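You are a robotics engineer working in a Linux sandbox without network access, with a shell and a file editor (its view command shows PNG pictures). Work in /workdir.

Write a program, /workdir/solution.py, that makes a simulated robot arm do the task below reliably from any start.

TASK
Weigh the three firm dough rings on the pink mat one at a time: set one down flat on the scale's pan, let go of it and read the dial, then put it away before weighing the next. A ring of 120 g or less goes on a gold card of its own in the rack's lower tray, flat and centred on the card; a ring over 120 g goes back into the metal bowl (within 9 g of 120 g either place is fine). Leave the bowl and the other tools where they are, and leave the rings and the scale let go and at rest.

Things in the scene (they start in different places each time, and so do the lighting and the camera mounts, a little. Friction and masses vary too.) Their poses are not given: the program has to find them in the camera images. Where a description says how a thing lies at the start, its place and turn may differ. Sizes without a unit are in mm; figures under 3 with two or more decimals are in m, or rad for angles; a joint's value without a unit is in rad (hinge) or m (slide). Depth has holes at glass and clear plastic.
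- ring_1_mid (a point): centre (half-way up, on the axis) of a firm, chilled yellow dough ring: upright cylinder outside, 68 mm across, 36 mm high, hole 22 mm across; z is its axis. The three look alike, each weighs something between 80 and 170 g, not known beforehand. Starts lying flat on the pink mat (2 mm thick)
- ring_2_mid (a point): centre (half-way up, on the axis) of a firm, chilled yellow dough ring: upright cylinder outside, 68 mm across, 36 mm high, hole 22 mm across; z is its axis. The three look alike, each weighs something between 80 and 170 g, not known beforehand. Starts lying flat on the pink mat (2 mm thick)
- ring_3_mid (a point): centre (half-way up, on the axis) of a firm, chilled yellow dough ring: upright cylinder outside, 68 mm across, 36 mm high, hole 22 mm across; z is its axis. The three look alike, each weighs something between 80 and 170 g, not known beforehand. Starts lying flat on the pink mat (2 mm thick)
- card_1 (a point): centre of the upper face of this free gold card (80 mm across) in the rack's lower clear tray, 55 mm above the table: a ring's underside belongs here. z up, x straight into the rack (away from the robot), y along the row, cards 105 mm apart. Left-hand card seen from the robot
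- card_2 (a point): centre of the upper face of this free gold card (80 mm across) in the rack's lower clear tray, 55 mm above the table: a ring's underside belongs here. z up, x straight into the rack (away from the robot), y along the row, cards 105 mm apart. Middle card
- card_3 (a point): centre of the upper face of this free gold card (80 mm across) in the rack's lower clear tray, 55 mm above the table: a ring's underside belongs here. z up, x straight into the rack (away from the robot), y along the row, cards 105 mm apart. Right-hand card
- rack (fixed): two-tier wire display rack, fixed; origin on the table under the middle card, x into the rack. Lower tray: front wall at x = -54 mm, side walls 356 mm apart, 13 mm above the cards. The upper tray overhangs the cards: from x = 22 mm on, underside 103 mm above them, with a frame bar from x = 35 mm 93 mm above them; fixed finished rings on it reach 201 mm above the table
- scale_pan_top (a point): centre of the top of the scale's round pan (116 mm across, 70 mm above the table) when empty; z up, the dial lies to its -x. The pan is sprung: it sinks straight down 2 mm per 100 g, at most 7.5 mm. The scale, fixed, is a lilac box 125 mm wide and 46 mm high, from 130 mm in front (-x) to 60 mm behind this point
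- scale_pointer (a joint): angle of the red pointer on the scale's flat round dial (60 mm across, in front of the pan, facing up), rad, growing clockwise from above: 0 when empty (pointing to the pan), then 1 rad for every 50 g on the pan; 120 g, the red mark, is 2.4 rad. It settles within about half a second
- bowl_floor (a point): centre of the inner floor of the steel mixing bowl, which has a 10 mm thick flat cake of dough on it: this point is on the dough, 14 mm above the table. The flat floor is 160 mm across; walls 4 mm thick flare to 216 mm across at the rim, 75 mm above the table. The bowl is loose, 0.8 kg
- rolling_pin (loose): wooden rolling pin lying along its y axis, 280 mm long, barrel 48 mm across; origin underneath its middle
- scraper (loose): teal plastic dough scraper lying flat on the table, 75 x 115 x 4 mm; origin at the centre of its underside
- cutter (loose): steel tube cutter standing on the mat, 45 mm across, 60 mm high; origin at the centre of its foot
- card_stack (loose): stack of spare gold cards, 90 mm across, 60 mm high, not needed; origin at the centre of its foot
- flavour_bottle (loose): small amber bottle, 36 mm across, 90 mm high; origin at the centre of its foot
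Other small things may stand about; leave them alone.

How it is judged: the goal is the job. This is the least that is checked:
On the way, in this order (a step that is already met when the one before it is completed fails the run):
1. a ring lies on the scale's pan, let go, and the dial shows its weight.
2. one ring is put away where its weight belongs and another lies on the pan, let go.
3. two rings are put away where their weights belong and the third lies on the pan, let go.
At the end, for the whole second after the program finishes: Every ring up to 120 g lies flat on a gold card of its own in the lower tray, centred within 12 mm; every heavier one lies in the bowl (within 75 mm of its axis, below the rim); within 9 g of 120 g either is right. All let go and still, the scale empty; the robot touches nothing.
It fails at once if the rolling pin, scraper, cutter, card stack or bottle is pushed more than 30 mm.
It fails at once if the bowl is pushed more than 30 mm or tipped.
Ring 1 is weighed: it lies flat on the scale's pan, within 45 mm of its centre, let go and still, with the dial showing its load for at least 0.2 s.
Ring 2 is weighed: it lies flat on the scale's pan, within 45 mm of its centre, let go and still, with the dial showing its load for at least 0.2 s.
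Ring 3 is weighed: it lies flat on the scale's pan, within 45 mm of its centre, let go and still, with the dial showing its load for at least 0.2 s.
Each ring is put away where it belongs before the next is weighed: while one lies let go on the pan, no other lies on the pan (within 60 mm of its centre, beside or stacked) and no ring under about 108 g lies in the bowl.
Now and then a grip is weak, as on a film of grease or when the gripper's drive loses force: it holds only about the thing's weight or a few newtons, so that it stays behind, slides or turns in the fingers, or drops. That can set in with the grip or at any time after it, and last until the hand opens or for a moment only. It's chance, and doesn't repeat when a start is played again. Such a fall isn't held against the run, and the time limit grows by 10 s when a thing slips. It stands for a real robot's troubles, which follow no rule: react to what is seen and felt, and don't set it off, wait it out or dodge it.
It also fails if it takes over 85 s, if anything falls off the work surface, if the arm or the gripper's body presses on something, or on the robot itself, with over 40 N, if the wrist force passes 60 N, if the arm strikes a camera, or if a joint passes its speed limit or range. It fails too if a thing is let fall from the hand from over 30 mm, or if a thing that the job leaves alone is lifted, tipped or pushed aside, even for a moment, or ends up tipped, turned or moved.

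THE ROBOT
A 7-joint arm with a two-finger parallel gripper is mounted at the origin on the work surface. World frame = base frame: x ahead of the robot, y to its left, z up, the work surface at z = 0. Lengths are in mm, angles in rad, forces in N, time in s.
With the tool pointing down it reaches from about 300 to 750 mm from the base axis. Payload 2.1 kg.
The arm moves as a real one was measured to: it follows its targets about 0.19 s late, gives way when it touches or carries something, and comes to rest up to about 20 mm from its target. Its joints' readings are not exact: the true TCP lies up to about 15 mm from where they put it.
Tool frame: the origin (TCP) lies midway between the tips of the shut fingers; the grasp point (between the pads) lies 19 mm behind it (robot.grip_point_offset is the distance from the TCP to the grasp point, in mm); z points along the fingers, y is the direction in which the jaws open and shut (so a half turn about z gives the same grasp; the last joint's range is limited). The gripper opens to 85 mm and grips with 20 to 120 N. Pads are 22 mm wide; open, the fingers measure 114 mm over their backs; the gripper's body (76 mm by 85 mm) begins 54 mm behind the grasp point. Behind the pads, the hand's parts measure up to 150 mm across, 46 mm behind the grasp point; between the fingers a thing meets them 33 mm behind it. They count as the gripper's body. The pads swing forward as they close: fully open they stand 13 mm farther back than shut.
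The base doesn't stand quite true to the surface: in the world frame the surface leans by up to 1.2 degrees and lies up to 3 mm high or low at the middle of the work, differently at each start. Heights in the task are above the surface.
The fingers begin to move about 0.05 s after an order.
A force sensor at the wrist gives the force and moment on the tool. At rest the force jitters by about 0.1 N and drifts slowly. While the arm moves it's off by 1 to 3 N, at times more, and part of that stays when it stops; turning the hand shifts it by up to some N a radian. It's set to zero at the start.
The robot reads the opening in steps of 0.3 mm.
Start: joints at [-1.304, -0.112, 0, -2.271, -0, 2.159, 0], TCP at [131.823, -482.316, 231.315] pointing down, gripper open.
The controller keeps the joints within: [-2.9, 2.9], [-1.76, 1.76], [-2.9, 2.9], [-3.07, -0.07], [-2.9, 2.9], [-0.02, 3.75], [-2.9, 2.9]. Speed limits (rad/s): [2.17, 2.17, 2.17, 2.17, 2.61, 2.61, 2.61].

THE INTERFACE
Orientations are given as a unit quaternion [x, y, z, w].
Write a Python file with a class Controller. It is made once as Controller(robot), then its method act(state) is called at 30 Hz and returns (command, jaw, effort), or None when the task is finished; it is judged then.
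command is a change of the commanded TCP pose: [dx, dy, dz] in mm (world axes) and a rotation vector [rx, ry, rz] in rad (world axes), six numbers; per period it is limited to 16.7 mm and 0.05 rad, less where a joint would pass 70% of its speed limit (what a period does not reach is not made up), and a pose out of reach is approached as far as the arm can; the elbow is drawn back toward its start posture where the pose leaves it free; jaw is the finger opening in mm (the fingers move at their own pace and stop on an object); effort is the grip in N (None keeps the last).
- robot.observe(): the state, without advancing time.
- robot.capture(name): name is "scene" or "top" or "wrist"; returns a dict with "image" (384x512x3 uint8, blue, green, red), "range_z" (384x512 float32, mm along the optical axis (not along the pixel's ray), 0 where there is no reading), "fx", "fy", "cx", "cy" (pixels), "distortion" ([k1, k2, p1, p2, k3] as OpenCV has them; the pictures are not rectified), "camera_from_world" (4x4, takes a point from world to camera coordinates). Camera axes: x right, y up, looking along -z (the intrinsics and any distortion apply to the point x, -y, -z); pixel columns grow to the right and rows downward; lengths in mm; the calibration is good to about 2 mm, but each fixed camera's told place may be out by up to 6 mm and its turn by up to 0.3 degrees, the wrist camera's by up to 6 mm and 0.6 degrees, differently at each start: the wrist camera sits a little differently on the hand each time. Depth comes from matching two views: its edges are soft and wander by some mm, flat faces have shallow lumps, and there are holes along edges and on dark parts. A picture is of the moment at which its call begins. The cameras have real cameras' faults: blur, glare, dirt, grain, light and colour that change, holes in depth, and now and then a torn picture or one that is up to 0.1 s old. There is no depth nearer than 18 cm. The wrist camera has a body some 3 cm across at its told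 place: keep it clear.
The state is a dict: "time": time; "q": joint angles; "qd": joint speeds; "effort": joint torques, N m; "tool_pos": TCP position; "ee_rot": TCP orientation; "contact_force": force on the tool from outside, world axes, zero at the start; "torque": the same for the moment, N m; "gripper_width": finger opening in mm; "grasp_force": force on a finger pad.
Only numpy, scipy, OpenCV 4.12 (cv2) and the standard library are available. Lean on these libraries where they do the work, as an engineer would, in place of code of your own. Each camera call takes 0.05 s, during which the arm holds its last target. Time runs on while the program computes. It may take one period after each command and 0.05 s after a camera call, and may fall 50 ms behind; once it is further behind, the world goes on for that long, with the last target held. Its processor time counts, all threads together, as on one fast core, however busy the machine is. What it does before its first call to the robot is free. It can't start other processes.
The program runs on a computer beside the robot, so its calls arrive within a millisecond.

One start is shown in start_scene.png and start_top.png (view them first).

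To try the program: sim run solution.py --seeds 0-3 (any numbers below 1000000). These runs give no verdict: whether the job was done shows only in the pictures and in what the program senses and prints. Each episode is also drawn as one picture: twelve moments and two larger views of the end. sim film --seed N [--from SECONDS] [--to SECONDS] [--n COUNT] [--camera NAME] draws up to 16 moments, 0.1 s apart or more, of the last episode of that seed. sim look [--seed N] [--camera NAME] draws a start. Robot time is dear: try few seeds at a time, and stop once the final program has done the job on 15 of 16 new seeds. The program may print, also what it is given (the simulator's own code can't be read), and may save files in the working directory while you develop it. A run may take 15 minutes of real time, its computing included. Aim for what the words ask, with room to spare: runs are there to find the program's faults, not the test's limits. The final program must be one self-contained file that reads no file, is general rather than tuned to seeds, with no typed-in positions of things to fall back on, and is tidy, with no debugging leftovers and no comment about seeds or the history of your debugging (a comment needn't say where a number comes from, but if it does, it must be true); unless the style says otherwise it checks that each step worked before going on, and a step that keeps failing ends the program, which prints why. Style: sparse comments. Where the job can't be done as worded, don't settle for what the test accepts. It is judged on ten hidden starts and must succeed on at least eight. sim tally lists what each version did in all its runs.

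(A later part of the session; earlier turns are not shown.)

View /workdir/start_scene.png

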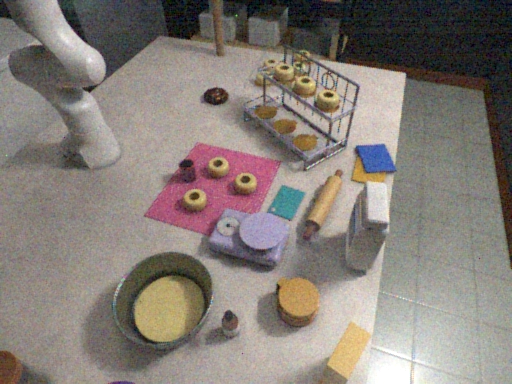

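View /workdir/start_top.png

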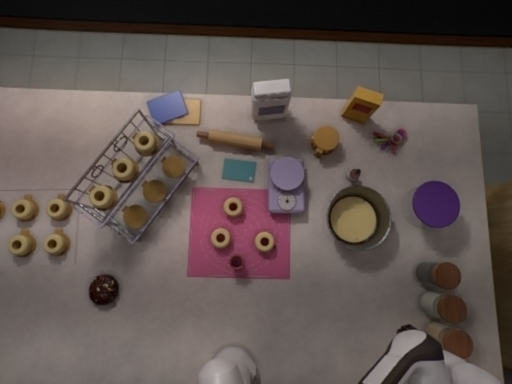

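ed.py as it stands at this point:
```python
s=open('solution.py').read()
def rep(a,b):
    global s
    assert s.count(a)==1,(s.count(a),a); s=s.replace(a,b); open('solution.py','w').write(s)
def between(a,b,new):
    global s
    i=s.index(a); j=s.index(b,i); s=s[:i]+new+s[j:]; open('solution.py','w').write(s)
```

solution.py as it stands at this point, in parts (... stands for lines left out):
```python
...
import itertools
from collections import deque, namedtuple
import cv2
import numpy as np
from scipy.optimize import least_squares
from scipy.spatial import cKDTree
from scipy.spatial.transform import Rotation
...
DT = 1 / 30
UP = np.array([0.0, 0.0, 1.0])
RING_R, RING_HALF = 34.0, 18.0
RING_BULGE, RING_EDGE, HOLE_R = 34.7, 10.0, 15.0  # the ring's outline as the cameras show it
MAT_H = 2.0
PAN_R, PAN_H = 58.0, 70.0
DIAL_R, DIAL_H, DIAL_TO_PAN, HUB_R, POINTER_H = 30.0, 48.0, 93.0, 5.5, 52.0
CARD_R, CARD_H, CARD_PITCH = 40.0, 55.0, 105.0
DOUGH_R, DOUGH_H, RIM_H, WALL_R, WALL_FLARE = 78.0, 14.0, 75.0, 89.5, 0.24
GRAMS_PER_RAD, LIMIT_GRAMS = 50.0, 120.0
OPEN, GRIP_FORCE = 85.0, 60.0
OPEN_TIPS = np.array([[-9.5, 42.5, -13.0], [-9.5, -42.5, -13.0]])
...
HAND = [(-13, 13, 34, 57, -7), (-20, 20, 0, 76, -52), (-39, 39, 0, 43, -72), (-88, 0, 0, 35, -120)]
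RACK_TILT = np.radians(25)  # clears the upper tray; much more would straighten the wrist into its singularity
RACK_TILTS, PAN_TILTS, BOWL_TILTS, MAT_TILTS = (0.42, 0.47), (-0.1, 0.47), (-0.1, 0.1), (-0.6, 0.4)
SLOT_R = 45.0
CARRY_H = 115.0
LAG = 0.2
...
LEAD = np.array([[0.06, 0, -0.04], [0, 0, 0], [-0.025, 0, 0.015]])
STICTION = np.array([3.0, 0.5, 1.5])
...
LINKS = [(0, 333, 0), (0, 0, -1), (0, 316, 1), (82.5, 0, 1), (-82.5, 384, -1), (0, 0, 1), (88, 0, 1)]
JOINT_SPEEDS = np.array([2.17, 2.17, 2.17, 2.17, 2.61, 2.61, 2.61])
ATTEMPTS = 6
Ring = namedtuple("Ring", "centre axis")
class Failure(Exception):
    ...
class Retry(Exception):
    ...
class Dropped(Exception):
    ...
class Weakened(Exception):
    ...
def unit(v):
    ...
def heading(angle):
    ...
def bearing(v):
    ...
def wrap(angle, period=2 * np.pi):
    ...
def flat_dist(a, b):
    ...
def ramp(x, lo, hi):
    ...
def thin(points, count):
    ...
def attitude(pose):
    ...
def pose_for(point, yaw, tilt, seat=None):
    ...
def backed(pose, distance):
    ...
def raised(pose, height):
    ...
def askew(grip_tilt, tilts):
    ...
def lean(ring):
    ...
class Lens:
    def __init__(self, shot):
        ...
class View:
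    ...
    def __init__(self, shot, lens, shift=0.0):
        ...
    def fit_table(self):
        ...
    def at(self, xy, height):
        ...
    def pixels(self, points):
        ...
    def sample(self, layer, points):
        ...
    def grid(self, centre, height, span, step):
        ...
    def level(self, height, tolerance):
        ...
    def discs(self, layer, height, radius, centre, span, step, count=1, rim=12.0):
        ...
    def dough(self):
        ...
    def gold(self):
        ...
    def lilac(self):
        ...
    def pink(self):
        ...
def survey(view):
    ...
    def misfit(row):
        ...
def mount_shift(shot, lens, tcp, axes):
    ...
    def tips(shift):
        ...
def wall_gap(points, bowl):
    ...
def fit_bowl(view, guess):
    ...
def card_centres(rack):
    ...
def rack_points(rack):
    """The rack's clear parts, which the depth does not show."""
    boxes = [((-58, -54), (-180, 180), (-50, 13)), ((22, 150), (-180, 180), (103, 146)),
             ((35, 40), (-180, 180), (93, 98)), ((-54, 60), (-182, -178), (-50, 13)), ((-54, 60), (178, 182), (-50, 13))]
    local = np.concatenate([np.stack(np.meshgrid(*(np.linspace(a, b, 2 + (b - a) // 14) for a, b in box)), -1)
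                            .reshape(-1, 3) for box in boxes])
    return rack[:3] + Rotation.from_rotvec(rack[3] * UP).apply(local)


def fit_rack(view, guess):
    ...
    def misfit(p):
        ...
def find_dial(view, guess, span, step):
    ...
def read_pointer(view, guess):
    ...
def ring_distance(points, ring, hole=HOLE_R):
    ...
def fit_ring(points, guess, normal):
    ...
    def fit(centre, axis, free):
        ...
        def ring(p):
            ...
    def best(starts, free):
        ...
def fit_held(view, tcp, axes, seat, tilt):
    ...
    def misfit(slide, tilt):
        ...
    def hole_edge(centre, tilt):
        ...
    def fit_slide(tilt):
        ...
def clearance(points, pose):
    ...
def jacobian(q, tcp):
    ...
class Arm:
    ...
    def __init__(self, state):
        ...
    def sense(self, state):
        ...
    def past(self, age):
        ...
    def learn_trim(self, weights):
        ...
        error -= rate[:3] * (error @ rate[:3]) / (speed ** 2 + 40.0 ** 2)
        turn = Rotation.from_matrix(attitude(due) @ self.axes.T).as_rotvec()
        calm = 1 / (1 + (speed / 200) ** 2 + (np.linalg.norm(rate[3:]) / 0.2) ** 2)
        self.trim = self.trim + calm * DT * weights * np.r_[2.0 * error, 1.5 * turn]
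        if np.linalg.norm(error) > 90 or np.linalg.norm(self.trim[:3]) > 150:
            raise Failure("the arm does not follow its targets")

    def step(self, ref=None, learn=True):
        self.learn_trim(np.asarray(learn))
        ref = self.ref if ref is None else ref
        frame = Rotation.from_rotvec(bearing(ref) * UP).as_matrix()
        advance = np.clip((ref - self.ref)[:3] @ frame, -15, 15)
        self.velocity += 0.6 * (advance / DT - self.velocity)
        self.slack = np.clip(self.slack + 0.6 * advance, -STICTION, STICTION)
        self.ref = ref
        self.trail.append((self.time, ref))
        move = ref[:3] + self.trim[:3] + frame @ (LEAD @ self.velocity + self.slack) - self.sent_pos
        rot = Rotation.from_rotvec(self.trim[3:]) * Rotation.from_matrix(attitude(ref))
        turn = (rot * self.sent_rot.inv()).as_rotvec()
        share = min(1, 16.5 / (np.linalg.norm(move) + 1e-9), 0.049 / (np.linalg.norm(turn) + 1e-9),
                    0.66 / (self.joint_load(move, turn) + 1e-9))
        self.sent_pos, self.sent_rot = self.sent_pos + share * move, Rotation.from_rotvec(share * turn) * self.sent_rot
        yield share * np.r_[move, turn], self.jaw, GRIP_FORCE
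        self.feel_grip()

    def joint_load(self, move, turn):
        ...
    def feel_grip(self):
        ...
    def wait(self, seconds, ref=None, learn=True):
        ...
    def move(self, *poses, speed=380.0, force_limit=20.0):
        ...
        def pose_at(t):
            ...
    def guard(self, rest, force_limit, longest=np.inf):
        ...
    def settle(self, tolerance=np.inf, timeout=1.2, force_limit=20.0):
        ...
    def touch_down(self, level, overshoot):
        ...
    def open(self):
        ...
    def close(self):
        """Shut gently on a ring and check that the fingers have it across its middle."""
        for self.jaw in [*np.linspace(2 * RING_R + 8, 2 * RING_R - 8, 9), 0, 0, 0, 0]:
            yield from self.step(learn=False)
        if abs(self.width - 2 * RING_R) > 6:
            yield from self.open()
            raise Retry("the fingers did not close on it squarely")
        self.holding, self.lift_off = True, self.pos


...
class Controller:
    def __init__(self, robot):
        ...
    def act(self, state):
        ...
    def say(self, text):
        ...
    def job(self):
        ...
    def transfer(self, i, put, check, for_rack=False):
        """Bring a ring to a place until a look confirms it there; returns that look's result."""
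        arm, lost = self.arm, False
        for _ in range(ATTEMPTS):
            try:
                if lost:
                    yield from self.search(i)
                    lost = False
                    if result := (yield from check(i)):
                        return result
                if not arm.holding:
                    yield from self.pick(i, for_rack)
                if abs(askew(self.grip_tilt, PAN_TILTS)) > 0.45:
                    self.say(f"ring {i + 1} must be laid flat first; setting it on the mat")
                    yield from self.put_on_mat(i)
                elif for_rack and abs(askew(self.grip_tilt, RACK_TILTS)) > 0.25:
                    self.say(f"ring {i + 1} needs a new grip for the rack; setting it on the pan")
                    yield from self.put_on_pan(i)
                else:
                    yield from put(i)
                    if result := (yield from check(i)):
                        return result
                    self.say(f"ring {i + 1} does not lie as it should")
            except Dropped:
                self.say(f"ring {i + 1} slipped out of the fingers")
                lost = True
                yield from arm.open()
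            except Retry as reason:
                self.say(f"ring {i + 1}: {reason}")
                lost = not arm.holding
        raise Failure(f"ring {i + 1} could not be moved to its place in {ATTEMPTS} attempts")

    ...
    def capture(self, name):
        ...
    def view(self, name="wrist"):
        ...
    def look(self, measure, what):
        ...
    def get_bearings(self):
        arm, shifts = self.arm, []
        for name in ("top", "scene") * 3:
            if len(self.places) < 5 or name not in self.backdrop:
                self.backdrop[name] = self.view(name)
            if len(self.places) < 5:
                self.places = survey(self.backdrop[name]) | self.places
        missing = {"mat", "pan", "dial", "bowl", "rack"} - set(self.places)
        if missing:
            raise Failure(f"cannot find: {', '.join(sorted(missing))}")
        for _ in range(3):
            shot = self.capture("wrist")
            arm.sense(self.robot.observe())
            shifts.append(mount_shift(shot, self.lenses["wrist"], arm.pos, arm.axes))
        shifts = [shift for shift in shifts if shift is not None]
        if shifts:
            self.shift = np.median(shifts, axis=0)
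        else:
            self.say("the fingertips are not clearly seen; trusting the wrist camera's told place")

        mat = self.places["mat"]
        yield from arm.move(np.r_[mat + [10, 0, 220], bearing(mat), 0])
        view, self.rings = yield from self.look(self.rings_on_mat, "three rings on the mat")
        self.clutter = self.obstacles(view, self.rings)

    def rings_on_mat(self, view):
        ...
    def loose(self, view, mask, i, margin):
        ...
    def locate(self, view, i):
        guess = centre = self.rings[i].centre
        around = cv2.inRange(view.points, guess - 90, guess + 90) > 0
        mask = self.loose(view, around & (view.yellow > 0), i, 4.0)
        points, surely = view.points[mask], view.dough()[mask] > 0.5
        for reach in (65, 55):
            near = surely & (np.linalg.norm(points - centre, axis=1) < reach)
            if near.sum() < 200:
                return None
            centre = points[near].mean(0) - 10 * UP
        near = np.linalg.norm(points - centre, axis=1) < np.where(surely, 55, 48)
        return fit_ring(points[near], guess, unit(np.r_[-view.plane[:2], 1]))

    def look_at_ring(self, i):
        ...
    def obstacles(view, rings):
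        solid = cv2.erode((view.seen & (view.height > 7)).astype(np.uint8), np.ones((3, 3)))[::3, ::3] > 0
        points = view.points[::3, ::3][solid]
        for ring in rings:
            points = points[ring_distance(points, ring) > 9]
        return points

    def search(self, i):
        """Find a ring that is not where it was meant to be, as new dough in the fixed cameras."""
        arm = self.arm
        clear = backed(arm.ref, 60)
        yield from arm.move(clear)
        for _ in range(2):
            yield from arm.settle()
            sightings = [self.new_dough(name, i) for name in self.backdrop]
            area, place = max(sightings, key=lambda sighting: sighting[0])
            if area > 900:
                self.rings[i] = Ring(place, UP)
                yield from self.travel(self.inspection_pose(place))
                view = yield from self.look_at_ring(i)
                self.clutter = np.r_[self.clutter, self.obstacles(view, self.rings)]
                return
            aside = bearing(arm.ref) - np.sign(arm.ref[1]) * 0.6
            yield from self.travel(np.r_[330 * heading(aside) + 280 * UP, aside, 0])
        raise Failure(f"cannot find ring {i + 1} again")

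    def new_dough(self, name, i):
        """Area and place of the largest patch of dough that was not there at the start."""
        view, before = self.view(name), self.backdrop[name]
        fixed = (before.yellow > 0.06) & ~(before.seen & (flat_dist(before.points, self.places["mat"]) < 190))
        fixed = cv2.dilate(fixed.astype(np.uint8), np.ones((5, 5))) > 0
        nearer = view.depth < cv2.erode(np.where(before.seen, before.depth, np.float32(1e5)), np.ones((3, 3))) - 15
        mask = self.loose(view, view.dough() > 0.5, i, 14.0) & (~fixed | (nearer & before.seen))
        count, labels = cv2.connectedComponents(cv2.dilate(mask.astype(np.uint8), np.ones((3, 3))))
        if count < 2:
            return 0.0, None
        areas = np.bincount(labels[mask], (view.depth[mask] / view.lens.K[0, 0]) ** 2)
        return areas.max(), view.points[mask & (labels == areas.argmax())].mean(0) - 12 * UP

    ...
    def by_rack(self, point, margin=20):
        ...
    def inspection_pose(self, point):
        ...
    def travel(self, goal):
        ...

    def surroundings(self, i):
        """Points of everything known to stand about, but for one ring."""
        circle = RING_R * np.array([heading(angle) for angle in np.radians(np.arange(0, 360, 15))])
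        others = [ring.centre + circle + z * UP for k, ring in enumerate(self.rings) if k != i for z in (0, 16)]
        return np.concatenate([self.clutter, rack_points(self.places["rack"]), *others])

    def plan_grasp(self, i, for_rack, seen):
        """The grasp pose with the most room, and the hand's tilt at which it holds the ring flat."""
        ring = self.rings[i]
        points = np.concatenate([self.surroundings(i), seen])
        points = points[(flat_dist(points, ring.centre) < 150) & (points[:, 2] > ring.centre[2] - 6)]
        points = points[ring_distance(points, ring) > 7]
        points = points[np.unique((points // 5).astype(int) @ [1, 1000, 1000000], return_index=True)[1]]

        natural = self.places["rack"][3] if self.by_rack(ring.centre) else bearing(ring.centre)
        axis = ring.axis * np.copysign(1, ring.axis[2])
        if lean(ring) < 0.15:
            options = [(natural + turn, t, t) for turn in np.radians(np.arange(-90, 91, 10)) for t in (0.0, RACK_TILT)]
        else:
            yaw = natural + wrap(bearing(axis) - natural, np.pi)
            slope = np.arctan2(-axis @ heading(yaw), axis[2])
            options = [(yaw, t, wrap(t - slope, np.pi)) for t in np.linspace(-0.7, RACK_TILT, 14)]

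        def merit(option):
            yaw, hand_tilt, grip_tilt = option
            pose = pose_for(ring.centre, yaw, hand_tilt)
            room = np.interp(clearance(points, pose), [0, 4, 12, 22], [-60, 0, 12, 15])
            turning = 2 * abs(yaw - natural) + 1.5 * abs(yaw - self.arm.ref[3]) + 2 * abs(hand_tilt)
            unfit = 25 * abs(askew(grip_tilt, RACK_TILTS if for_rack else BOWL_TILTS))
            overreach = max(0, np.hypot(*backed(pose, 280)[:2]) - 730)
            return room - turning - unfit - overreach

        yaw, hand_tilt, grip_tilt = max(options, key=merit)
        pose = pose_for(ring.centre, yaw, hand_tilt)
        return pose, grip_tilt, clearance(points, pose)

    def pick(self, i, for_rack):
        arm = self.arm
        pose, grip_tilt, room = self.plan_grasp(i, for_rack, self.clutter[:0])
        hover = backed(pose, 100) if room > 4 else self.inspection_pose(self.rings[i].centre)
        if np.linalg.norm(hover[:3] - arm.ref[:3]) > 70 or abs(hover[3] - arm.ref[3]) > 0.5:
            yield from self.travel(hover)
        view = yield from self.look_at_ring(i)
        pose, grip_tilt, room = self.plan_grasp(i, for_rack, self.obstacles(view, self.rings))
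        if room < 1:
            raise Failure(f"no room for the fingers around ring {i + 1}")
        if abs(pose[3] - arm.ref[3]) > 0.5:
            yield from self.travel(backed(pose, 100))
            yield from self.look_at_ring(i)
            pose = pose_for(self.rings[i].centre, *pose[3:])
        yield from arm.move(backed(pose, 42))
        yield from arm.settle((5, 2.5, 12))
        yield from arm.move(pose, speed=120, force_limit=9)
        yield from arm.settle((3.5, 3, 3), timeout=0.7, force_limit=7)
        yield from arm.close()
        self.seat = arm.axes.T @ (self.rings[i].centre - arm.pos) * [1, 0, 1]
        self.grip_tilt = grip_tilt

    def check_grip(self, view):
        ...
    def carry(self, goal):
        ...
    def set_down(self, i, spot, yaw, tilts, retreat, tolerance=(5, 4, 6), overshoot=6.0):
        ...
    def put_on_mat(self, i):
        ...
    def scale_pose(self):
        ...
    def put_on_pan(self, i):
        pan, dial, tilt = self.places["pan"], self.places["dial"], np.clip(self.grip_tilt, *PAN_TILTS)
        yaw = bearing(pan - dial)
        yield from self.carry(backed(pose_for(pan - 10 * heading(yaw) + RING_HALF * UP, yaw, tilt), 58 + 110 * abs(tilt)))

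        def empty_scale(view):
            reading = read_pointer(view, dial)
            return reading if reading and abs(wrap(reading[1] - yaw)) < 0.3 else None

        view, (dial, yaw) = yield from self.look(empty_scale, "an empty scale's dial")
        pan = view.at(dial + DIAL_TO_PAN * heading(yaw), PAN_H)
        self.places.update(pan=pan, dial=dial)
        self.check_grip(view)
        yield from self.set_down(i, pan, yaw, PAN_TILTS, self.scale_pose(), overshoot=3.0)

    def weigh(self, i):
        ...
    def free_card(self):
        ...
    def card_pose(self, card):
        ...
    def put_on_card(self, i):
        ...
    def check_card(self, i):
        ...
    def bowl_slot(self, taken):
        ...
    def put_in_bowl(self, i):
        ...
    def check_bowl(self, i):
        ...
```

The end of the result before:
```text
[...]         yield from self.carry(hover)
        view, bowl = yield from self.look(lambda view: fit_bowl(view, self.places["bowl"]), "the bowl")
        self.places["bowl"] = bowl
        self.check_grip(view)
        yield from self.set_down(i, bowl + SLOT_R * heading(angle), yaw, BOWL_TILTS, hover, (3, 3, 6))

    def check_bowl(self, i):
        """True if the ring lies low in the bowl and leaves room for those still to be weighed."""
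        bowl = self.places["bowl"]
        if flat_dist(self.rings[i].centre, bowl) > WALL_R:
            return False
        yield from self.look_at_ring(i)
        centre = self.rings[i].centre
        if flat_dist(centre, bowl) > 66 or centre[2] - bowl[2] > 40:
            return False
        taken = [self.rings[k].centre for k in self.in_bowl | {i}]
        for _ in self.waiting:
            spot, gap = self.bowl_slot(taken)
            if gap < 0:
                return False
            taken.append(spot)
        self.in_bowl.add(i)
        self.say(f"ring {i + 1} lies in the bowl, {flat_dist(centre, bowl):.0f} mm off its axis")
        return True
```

```bash
cd /workdir; python3 - <<'E'
from ed import *
rep("        return fit_ring(points[near], guess, unit(np.r_[-view.plane[:2], 1]))\n",'''        ring = fit_ring(points[near], guess, unit(np.r_[-view.plane[:2], 1]))
        others = self.rings[:i] + self.rings[i + 1:]
        return ring if ring and all(np.linalg.norm(ring.centre - other.centre) > 28 for other in others) else None
''')
between("    def search(","    def new_dough",'''    def search(self, i, from_afar):
        """Find a ring that is not where it was meant to be, as new dough in the fixed cameras."""
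        arm = self.arm
        yield from arm.move(backed(arm.ref, 60))
        for step_aside in (from_afar, True):
            if step_aside:
                aside = bearing(arm.ref) - np.copysign(0.7, arm.ref[1])
                yield from self.travel(np.r_[350 * heading(aside) + 280 * UP, aside, 0])
            yield from arm.settle()
            sightings = [self.new_dough(name, i) for name in self.backdrop]
            area, place = max(sightings, key=lambda sighting: sighting[0])
            if area > 1000:
                self.rings[i] = Ring(place, UP)
                yield from self.travel(self.inspection_pose(place))
                view = yield from self.look_at_ring(i)
                self.clutter = np.r_[self.clutter, self.obstacles(view, self.rings)]
                return
        raise Failure(f"cannot find ring {i + 1} again")

''')
rep("arm, lost = self.arm, False","arm, lost = self.arm, 0")
rep("""                    yield from self.search(i)
                    lost = False""","""                    yield from self.search(i, from_afar=lost > 1)
                    lost = 0""")
rep("                lost = True\n","                lost = 1\n")
rep("                lost = not arm.holding","                if not arm.holding:\n                    lost += 1")
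rep("mat + [10, 0, 220]","mat + [40, 0, 250]")
rep("""        for self.jaw in [*np.linspace(2 * RING_R + 8, 2 * RING_R - 8, 9), 0, 0, 0, 0]:
""","""        for jaw in [*np.linspace(2 * RING_R + 8, 2 * RING_R - 8, 9), 0, 0, 0, 0]:
            self.jaw = jaw
""")
rep("    def step(self, ref=None, learn=True):\n",'    def step(self, ref=None, learn=True):\n        """One period toward a reference; `learn` says which axes of the trim may change."""\n')
rep("""    boxes = [((-58, -54), (-180, 180), (-50, 13)), ((22, 150), (-180, 180), (103, 146)),
             ((35, 40), (-180, 180), (93, 98)), ((-54, 60), (-182, -178), (-50, 13)), ((-54, 60), (178, 182), (-50, 13))]
""","""    boxes = [((22, 150), (-180, 180), (103, 146)), ((35, 40), (-180, 180), (93, 98)),
             ((-58, -54), (-180, 180), (-50, 13)),
             ((-54, 60), (-182, -178), (-50, 13)), ((-54, 60), (178, 182), (-50, 13))]
""")
rep("The rack's clear parts, which the depth does not show.","The rack's upper tray and the lower tray's walls, which the depth hardly shows.")
rep("""        yield from self.carry(backed(pose_for(pan - 10 * heading(yaw) + RING_HALF * UP, yaw, tilt), 58 + 110 * abs(tilt)))
""","""        near_dial = pose_for(pan - 10 * heading(yaw) + RING_HALF * UP, yaw, tilt)
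        yield from self.carry(backed(near_dial, 58 + 110 * abs(tilt)))
""")
rep("def plan_grasp(self, i, for_rack, seen):","def plan_grasp(self, i, for_rack, view=None):")
rep("        points = np.concatenate([self.surroundings(i), seen])\n","        points = self.surroundings(i)\n        if view:\n            points = np.r_[points, self.obstacles(view, self.rings)]\n")
rep("self.plan_grasp(i, for_rack, self.clutter[:0])","self.plan_grasp(i, for_rack)")
rep("self.plan_grasp(i, for_rack, self.obstacles(view, self.rings))","self.plan_grasp(i, for_rack, view)")
rep("The grasp pose with the most room, and the hand's tilt at which it holds the ring flat.","The best grasp pose, the hand's tilt at which it holds the ring flat, and its clearance.")
E
awk 'length>120' solution.py; python3 -m pyflakes solution.py 2>&1 | head; sed -n 346,470p solution.py; sim run solution.py --seeds 100-103
```

```text
    redness -= np.median(redness)
    peak = angles[redness.argmax()]
    offsets = wrap(angles - peak)
    close = abs(offsets) < 0.3
    if score < 0.25 or darkness < 0.15 or redness.max() < max(0.05, 2 * redness[~close].max()):
        return None
    return hub, wrap(peak + np.average(offsets[close], weights=np.maximum(redness[close] - redness.max() / 2, 0)))


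def ring_distance(points, ring, hole=HOLE_R):
    """Signed distance from a ring's surface."""
    offset = points - ring.centre
    along = offset @ ring.axis
    radial = np.sqrt(np.maximum((offset ** 2).sum(-1) - along ** 2, 0))
    a, b = radial - RING_BULGE + RING_EDGE, abs(along) - RING_HALF + RING_EDGE
    solid = np.hypot(np.maximum(a, 0), np.maximum(b, 0)) + np.minimum(np.maximum(a, b), 0) - RING_EDGE
    return np.maximum(solid, hole - radial)


def fit_ring(points, guess, normal):
    """Fit a ring to surface points: first lying flat, then, if that fits badly, in any attitude."""
    points = thin(points, 500)
    top = np.percentile(points[:, 2], 90)
    middle = np.median(points[points[:, 2] > top - 6], axis=0)

    def fit(centre, axis, free):
        across = np.linalg.svd(axis[None])[2][1:] * free / RING_R

        def ring(p):
            return Ring(centre + p[:3], unit(axis + p[3:] @ across))

        p = np.zeros(5)
        for scale in (5, 1.5):
            result = least_squares(lambda p: np.r_[ring_distance(points, ring(p)), 0.1 * p[3:]], p,
                                   loss="cauchy", f_scale=scale, ftol=1e-3, max_nfev=15)
            p = result.x
        return np.mean(abs(result.fun) < 2), ring(p)

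    def best(starts, free):
        return max((fit(*start, free) for start in starts), key=lambda result: result[0])

    share, ring = best([(np.r_[xy[:2], top - RING_HALF - 1], normal) for xy in (middle, guess)], False)
    starts = [(ring.centre, normal)]
    if share < 0.7:
        starts += [(points.mean(0) - 10 * UP, unit(heading(angle) + rise * UP))
                   for rise, count in ((0, 4), (1, 4)) for angle in np.pi / 4 * (1 + rise) * np.arange(count)]
    free_share, free_ring = best(starts, True)
    if lean(free_ring) > 0.08 and free_share > share + 0.05:
        share, ring = free_share, free_ring
    return ring if share > 0.55 else None


def fit_held(view, tcp, axes, seat, tilt):
    """Seat and tilt of the ring in the fingers. It is too near for depth, so its outline gives
    its place and the edge of its hole its tilt."""
    mask = cv2.morphologyEx(((view.yellow > 0.07) & ~view.seen).astype(np.uint8), cv2.MORPH_OPEN, np.ones((9, 9)))
    outlines = cv2.findContours(mask, cv2.RETR_EXTERNAL, cv2.CHAIN_APPROX_NONE)[0]
    outline = max(outlines, key=cv2.contourArea, default=None)
    if outline is None or cv2.contourArea(outline) < 4000:
        return None
    u, v = thin(outline[:, 0], 100).astype(int).T
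    rays = view.lens.rays[v, u] @ view.axes.T @ axes
    rays /= np.linalg.norm(rays, axis=1, keepdims=True)
    eye = axes.T @ (view.eye - tcp)
    turns = np.linspace(0, 2 * np.pi, 48, endpoint=False)

    def misfit(slide, tilt):
        ring = Ring(seat + slide, np.array([np.sin(tilt), 0, -np.cos(tilt)]))
        reach = (rays @ (ring.centre - eye))[:, None] + np.arange(-30, 31, 3)
        return np.r_[ring_distance(eye + reach[..., None] * rays[:, None], ring, -99).min(1) + 1.5, 0.15 * slide]

    def hole_edge(centre, tilt):
        spokes = np.c_[np.cos(turns) * np.cos(tilt), np.sin(turns), np.cos(turns) * np.sin(tilt)]
        face = centre + RING_HALF * np.array([np.sin(tilt), 0, -np.cos(tilt)])
        circles = face + (HOLE_R + np.array([-1.5, 2.5]))[:, None, None] * spokes
        inner, outer = np.log(view.sample(view.bright, tcp + circles @ axes.T) + 0.05)
        return np.minimum(abs(outer - inner), 0.3).mean()

    def fit_slide(tilt):
        slide = np.zeros(3)
        for scale in (5, 1):
            fit = least_squares(misfit, slide, args=(tilt,), loss="cauchy", f_scale=scale, ftol=1e-3, max_nfev=15)
            slide = fit.x
        return seat + slide, np.mean(abs(fit.fun) < 1.5)

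    centre, share = fit_slide(tilt)
    changes = np.radians(np.arange(-60, 61, 3))
    edges = np.array([hole_edge(centre, tilt + change) for change in changes])
    if edges.max() > 1.5 * edges[abs(changes) < 0.22].max():
        tilt += changes[edges.argmax()]
        centre, share = fit_slide(tilt)
    return (centre * [1, 0, 1], tilt) if share > 0.5 and np.linalg.norm(centre - seat) < 35 else None


def clearance(points, pose):
    """Least distance between obstacle points and the room the open hand sweeps on its way to a pose."""
    x, y, z = ((points - pose[:3]) @ attitude(pose)).T
    gaps = [np.linalg.norm(np.maximum([np.maximum(x0 - x, x - x1), np.maximum(y0 - abs(y), abs(y) - y1), z - front], 0),
                           axis=0) for x0, x1, y0, y1, front in HAND]
    return np.partition(np.r_[np.min(gaps, axis=0), [99.0] * 3], 2)[2]


# -------------------------------------------------------------------- motion

def jacobian(q, tcp):
    """Tool speed (m/s, rad/s) for each joint's speed."""
    origin, axes, columns = np.zeros(3), np.eye(3), []
    for (a, d, alpha), angle in zip(LINKS, q):
        origin = origin + a * axes[:, 0]
        axes = axes @ Rotation.from_euler("XZ", [alpha * np.pi / 2, angle]).as_matrix()
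        origin = origin + d * axes[:, 2]
        columns.append(np.r_[np.cross(axes[:, 2], tcp - origin) / 1000, axes[:, 2]])
    return np.transpose(columns)


class Arm:
    """Follows a reference pose; a slowly learnt trim takes out the arm's sag and friction."""

    def __init__(self, state):
        self.sense(state)
        self.sent_pos, self.sent_rot = self.pos, Rotation.from_matrix(self.axes)
        self.ref = np.r_[self.pos, bearing(self.axes[:, 0]), 0]
        self.trim, self.slack, self.velocity = np.zeros(6), np.zeros(3), np.zeros(3)
        self.trail = deque([(self.time, self.ref)], maxlen=24)
        self.jaw, self.holding, self.lift_off = OPEN, False, None
seed 100: ran (56.63 s, 0.05 s of it while the program computed)
  peaks (forces smoothed over 0.04 s; joint_speed as a share of its limit): {'wrist_N': 6.18, 'joint_speed': 0.61}
  printed:
     11.6 s  ring 2 weighs 143 g
     19.7 s  ring 2 lies in the bowl, 46 mm off its axis
     29.0 s  ring 1 weighs 121 g
     36.8 s  ring 1 lies in the bowl, 46 mm off its axis
     47.8 s  ring 3 weighs 160 g
     55.3 s  ring 3 lies in the bowl, 47 mm off its axis
     55.3 s  all three rings are weighed and put away
seed 101: ran (62.57 s, 0.05 s of it while the program computed)
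  peaks (forces smoothed over 0.04 s; joint_speed as a share of its limit): {'wrist_N': 8.25, 'joint_speed': 0.59}
  printed:
     11.7 s  ring 2 weighs 101 g
     21.1 s  ring 2 lies on card 3, 6.5 mm off its centre
     25.6 s  the grip is weak; gripping anew
     31.9 s  ring 3 weighs 90 g
     41.8 s  ring 3 lies on card 2, 3.6 mm off its centre
     50.8 s  ring 1 weighs 91 g
     61.2 s  ring 1 lies on card 1, 4.4 mm off its centre
     61.2 s  all three rings are weighed and put away
seed 102: ran (60.67 s, 0.05 s of it while the program computed)
  peaks (forces smoothed over 0.04 s; joint_speed as a share of its limit): {'wrist_N': 6.96, 'joint_speed': 0.61}
  printed:
     11.3 s  ring 1 weighs 94 g
     15.0 s  the grip is weak; gripping anew
     21.8 s  ring 1 lies on card 3, 3.7 mm off its centre
     27.6 s  the ring has slid 7 mm and turned 0 deg in the fingers
     30.9 s  ring 3 weighs 101 g
     40.5 s  ring 3 lies on card 2, 1.6 mm off its centre
     49.3 s  ring 2 weighs 109 g
     59.3 s  ring 2 lies on card 1, 2.4 mm off its centre
     59.3 s  all three rings are weighed and put away
seed 103: ran (59.85 s)
  peaks (forces smoothed over 0.04 s; joint_speed as a share of its limit): {'wrist_N': 8.6, 'joint_speed': 0.61}
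  printed:
     11.9 s  ring 2 weighs 98 g
     21.5 s  ring 2 lies on card 3, 4.7 mm off its centre
     31.6 s  ring 1 weighs 99 g
     41.5 s  ring 1 lies on card 2, 3.3 mm off its centre
     51.0 s  ring 3 weighs 167 g
     58.5 s  ring 3 lies in the bowl, 45 mm off its axis
     58.5 s  all three rings are weighed and put away
seed 100 drawn, picture: /workdir/pics/film_36_100.png
seed 101 drawn, picture: /workdir/pics/film_36_101.png
seed 102 drawn, picture: /workdir/pics/film_36_102.png
seed 103 drawn, picture: /workdir/pics/film_36_103.png
4 run
```

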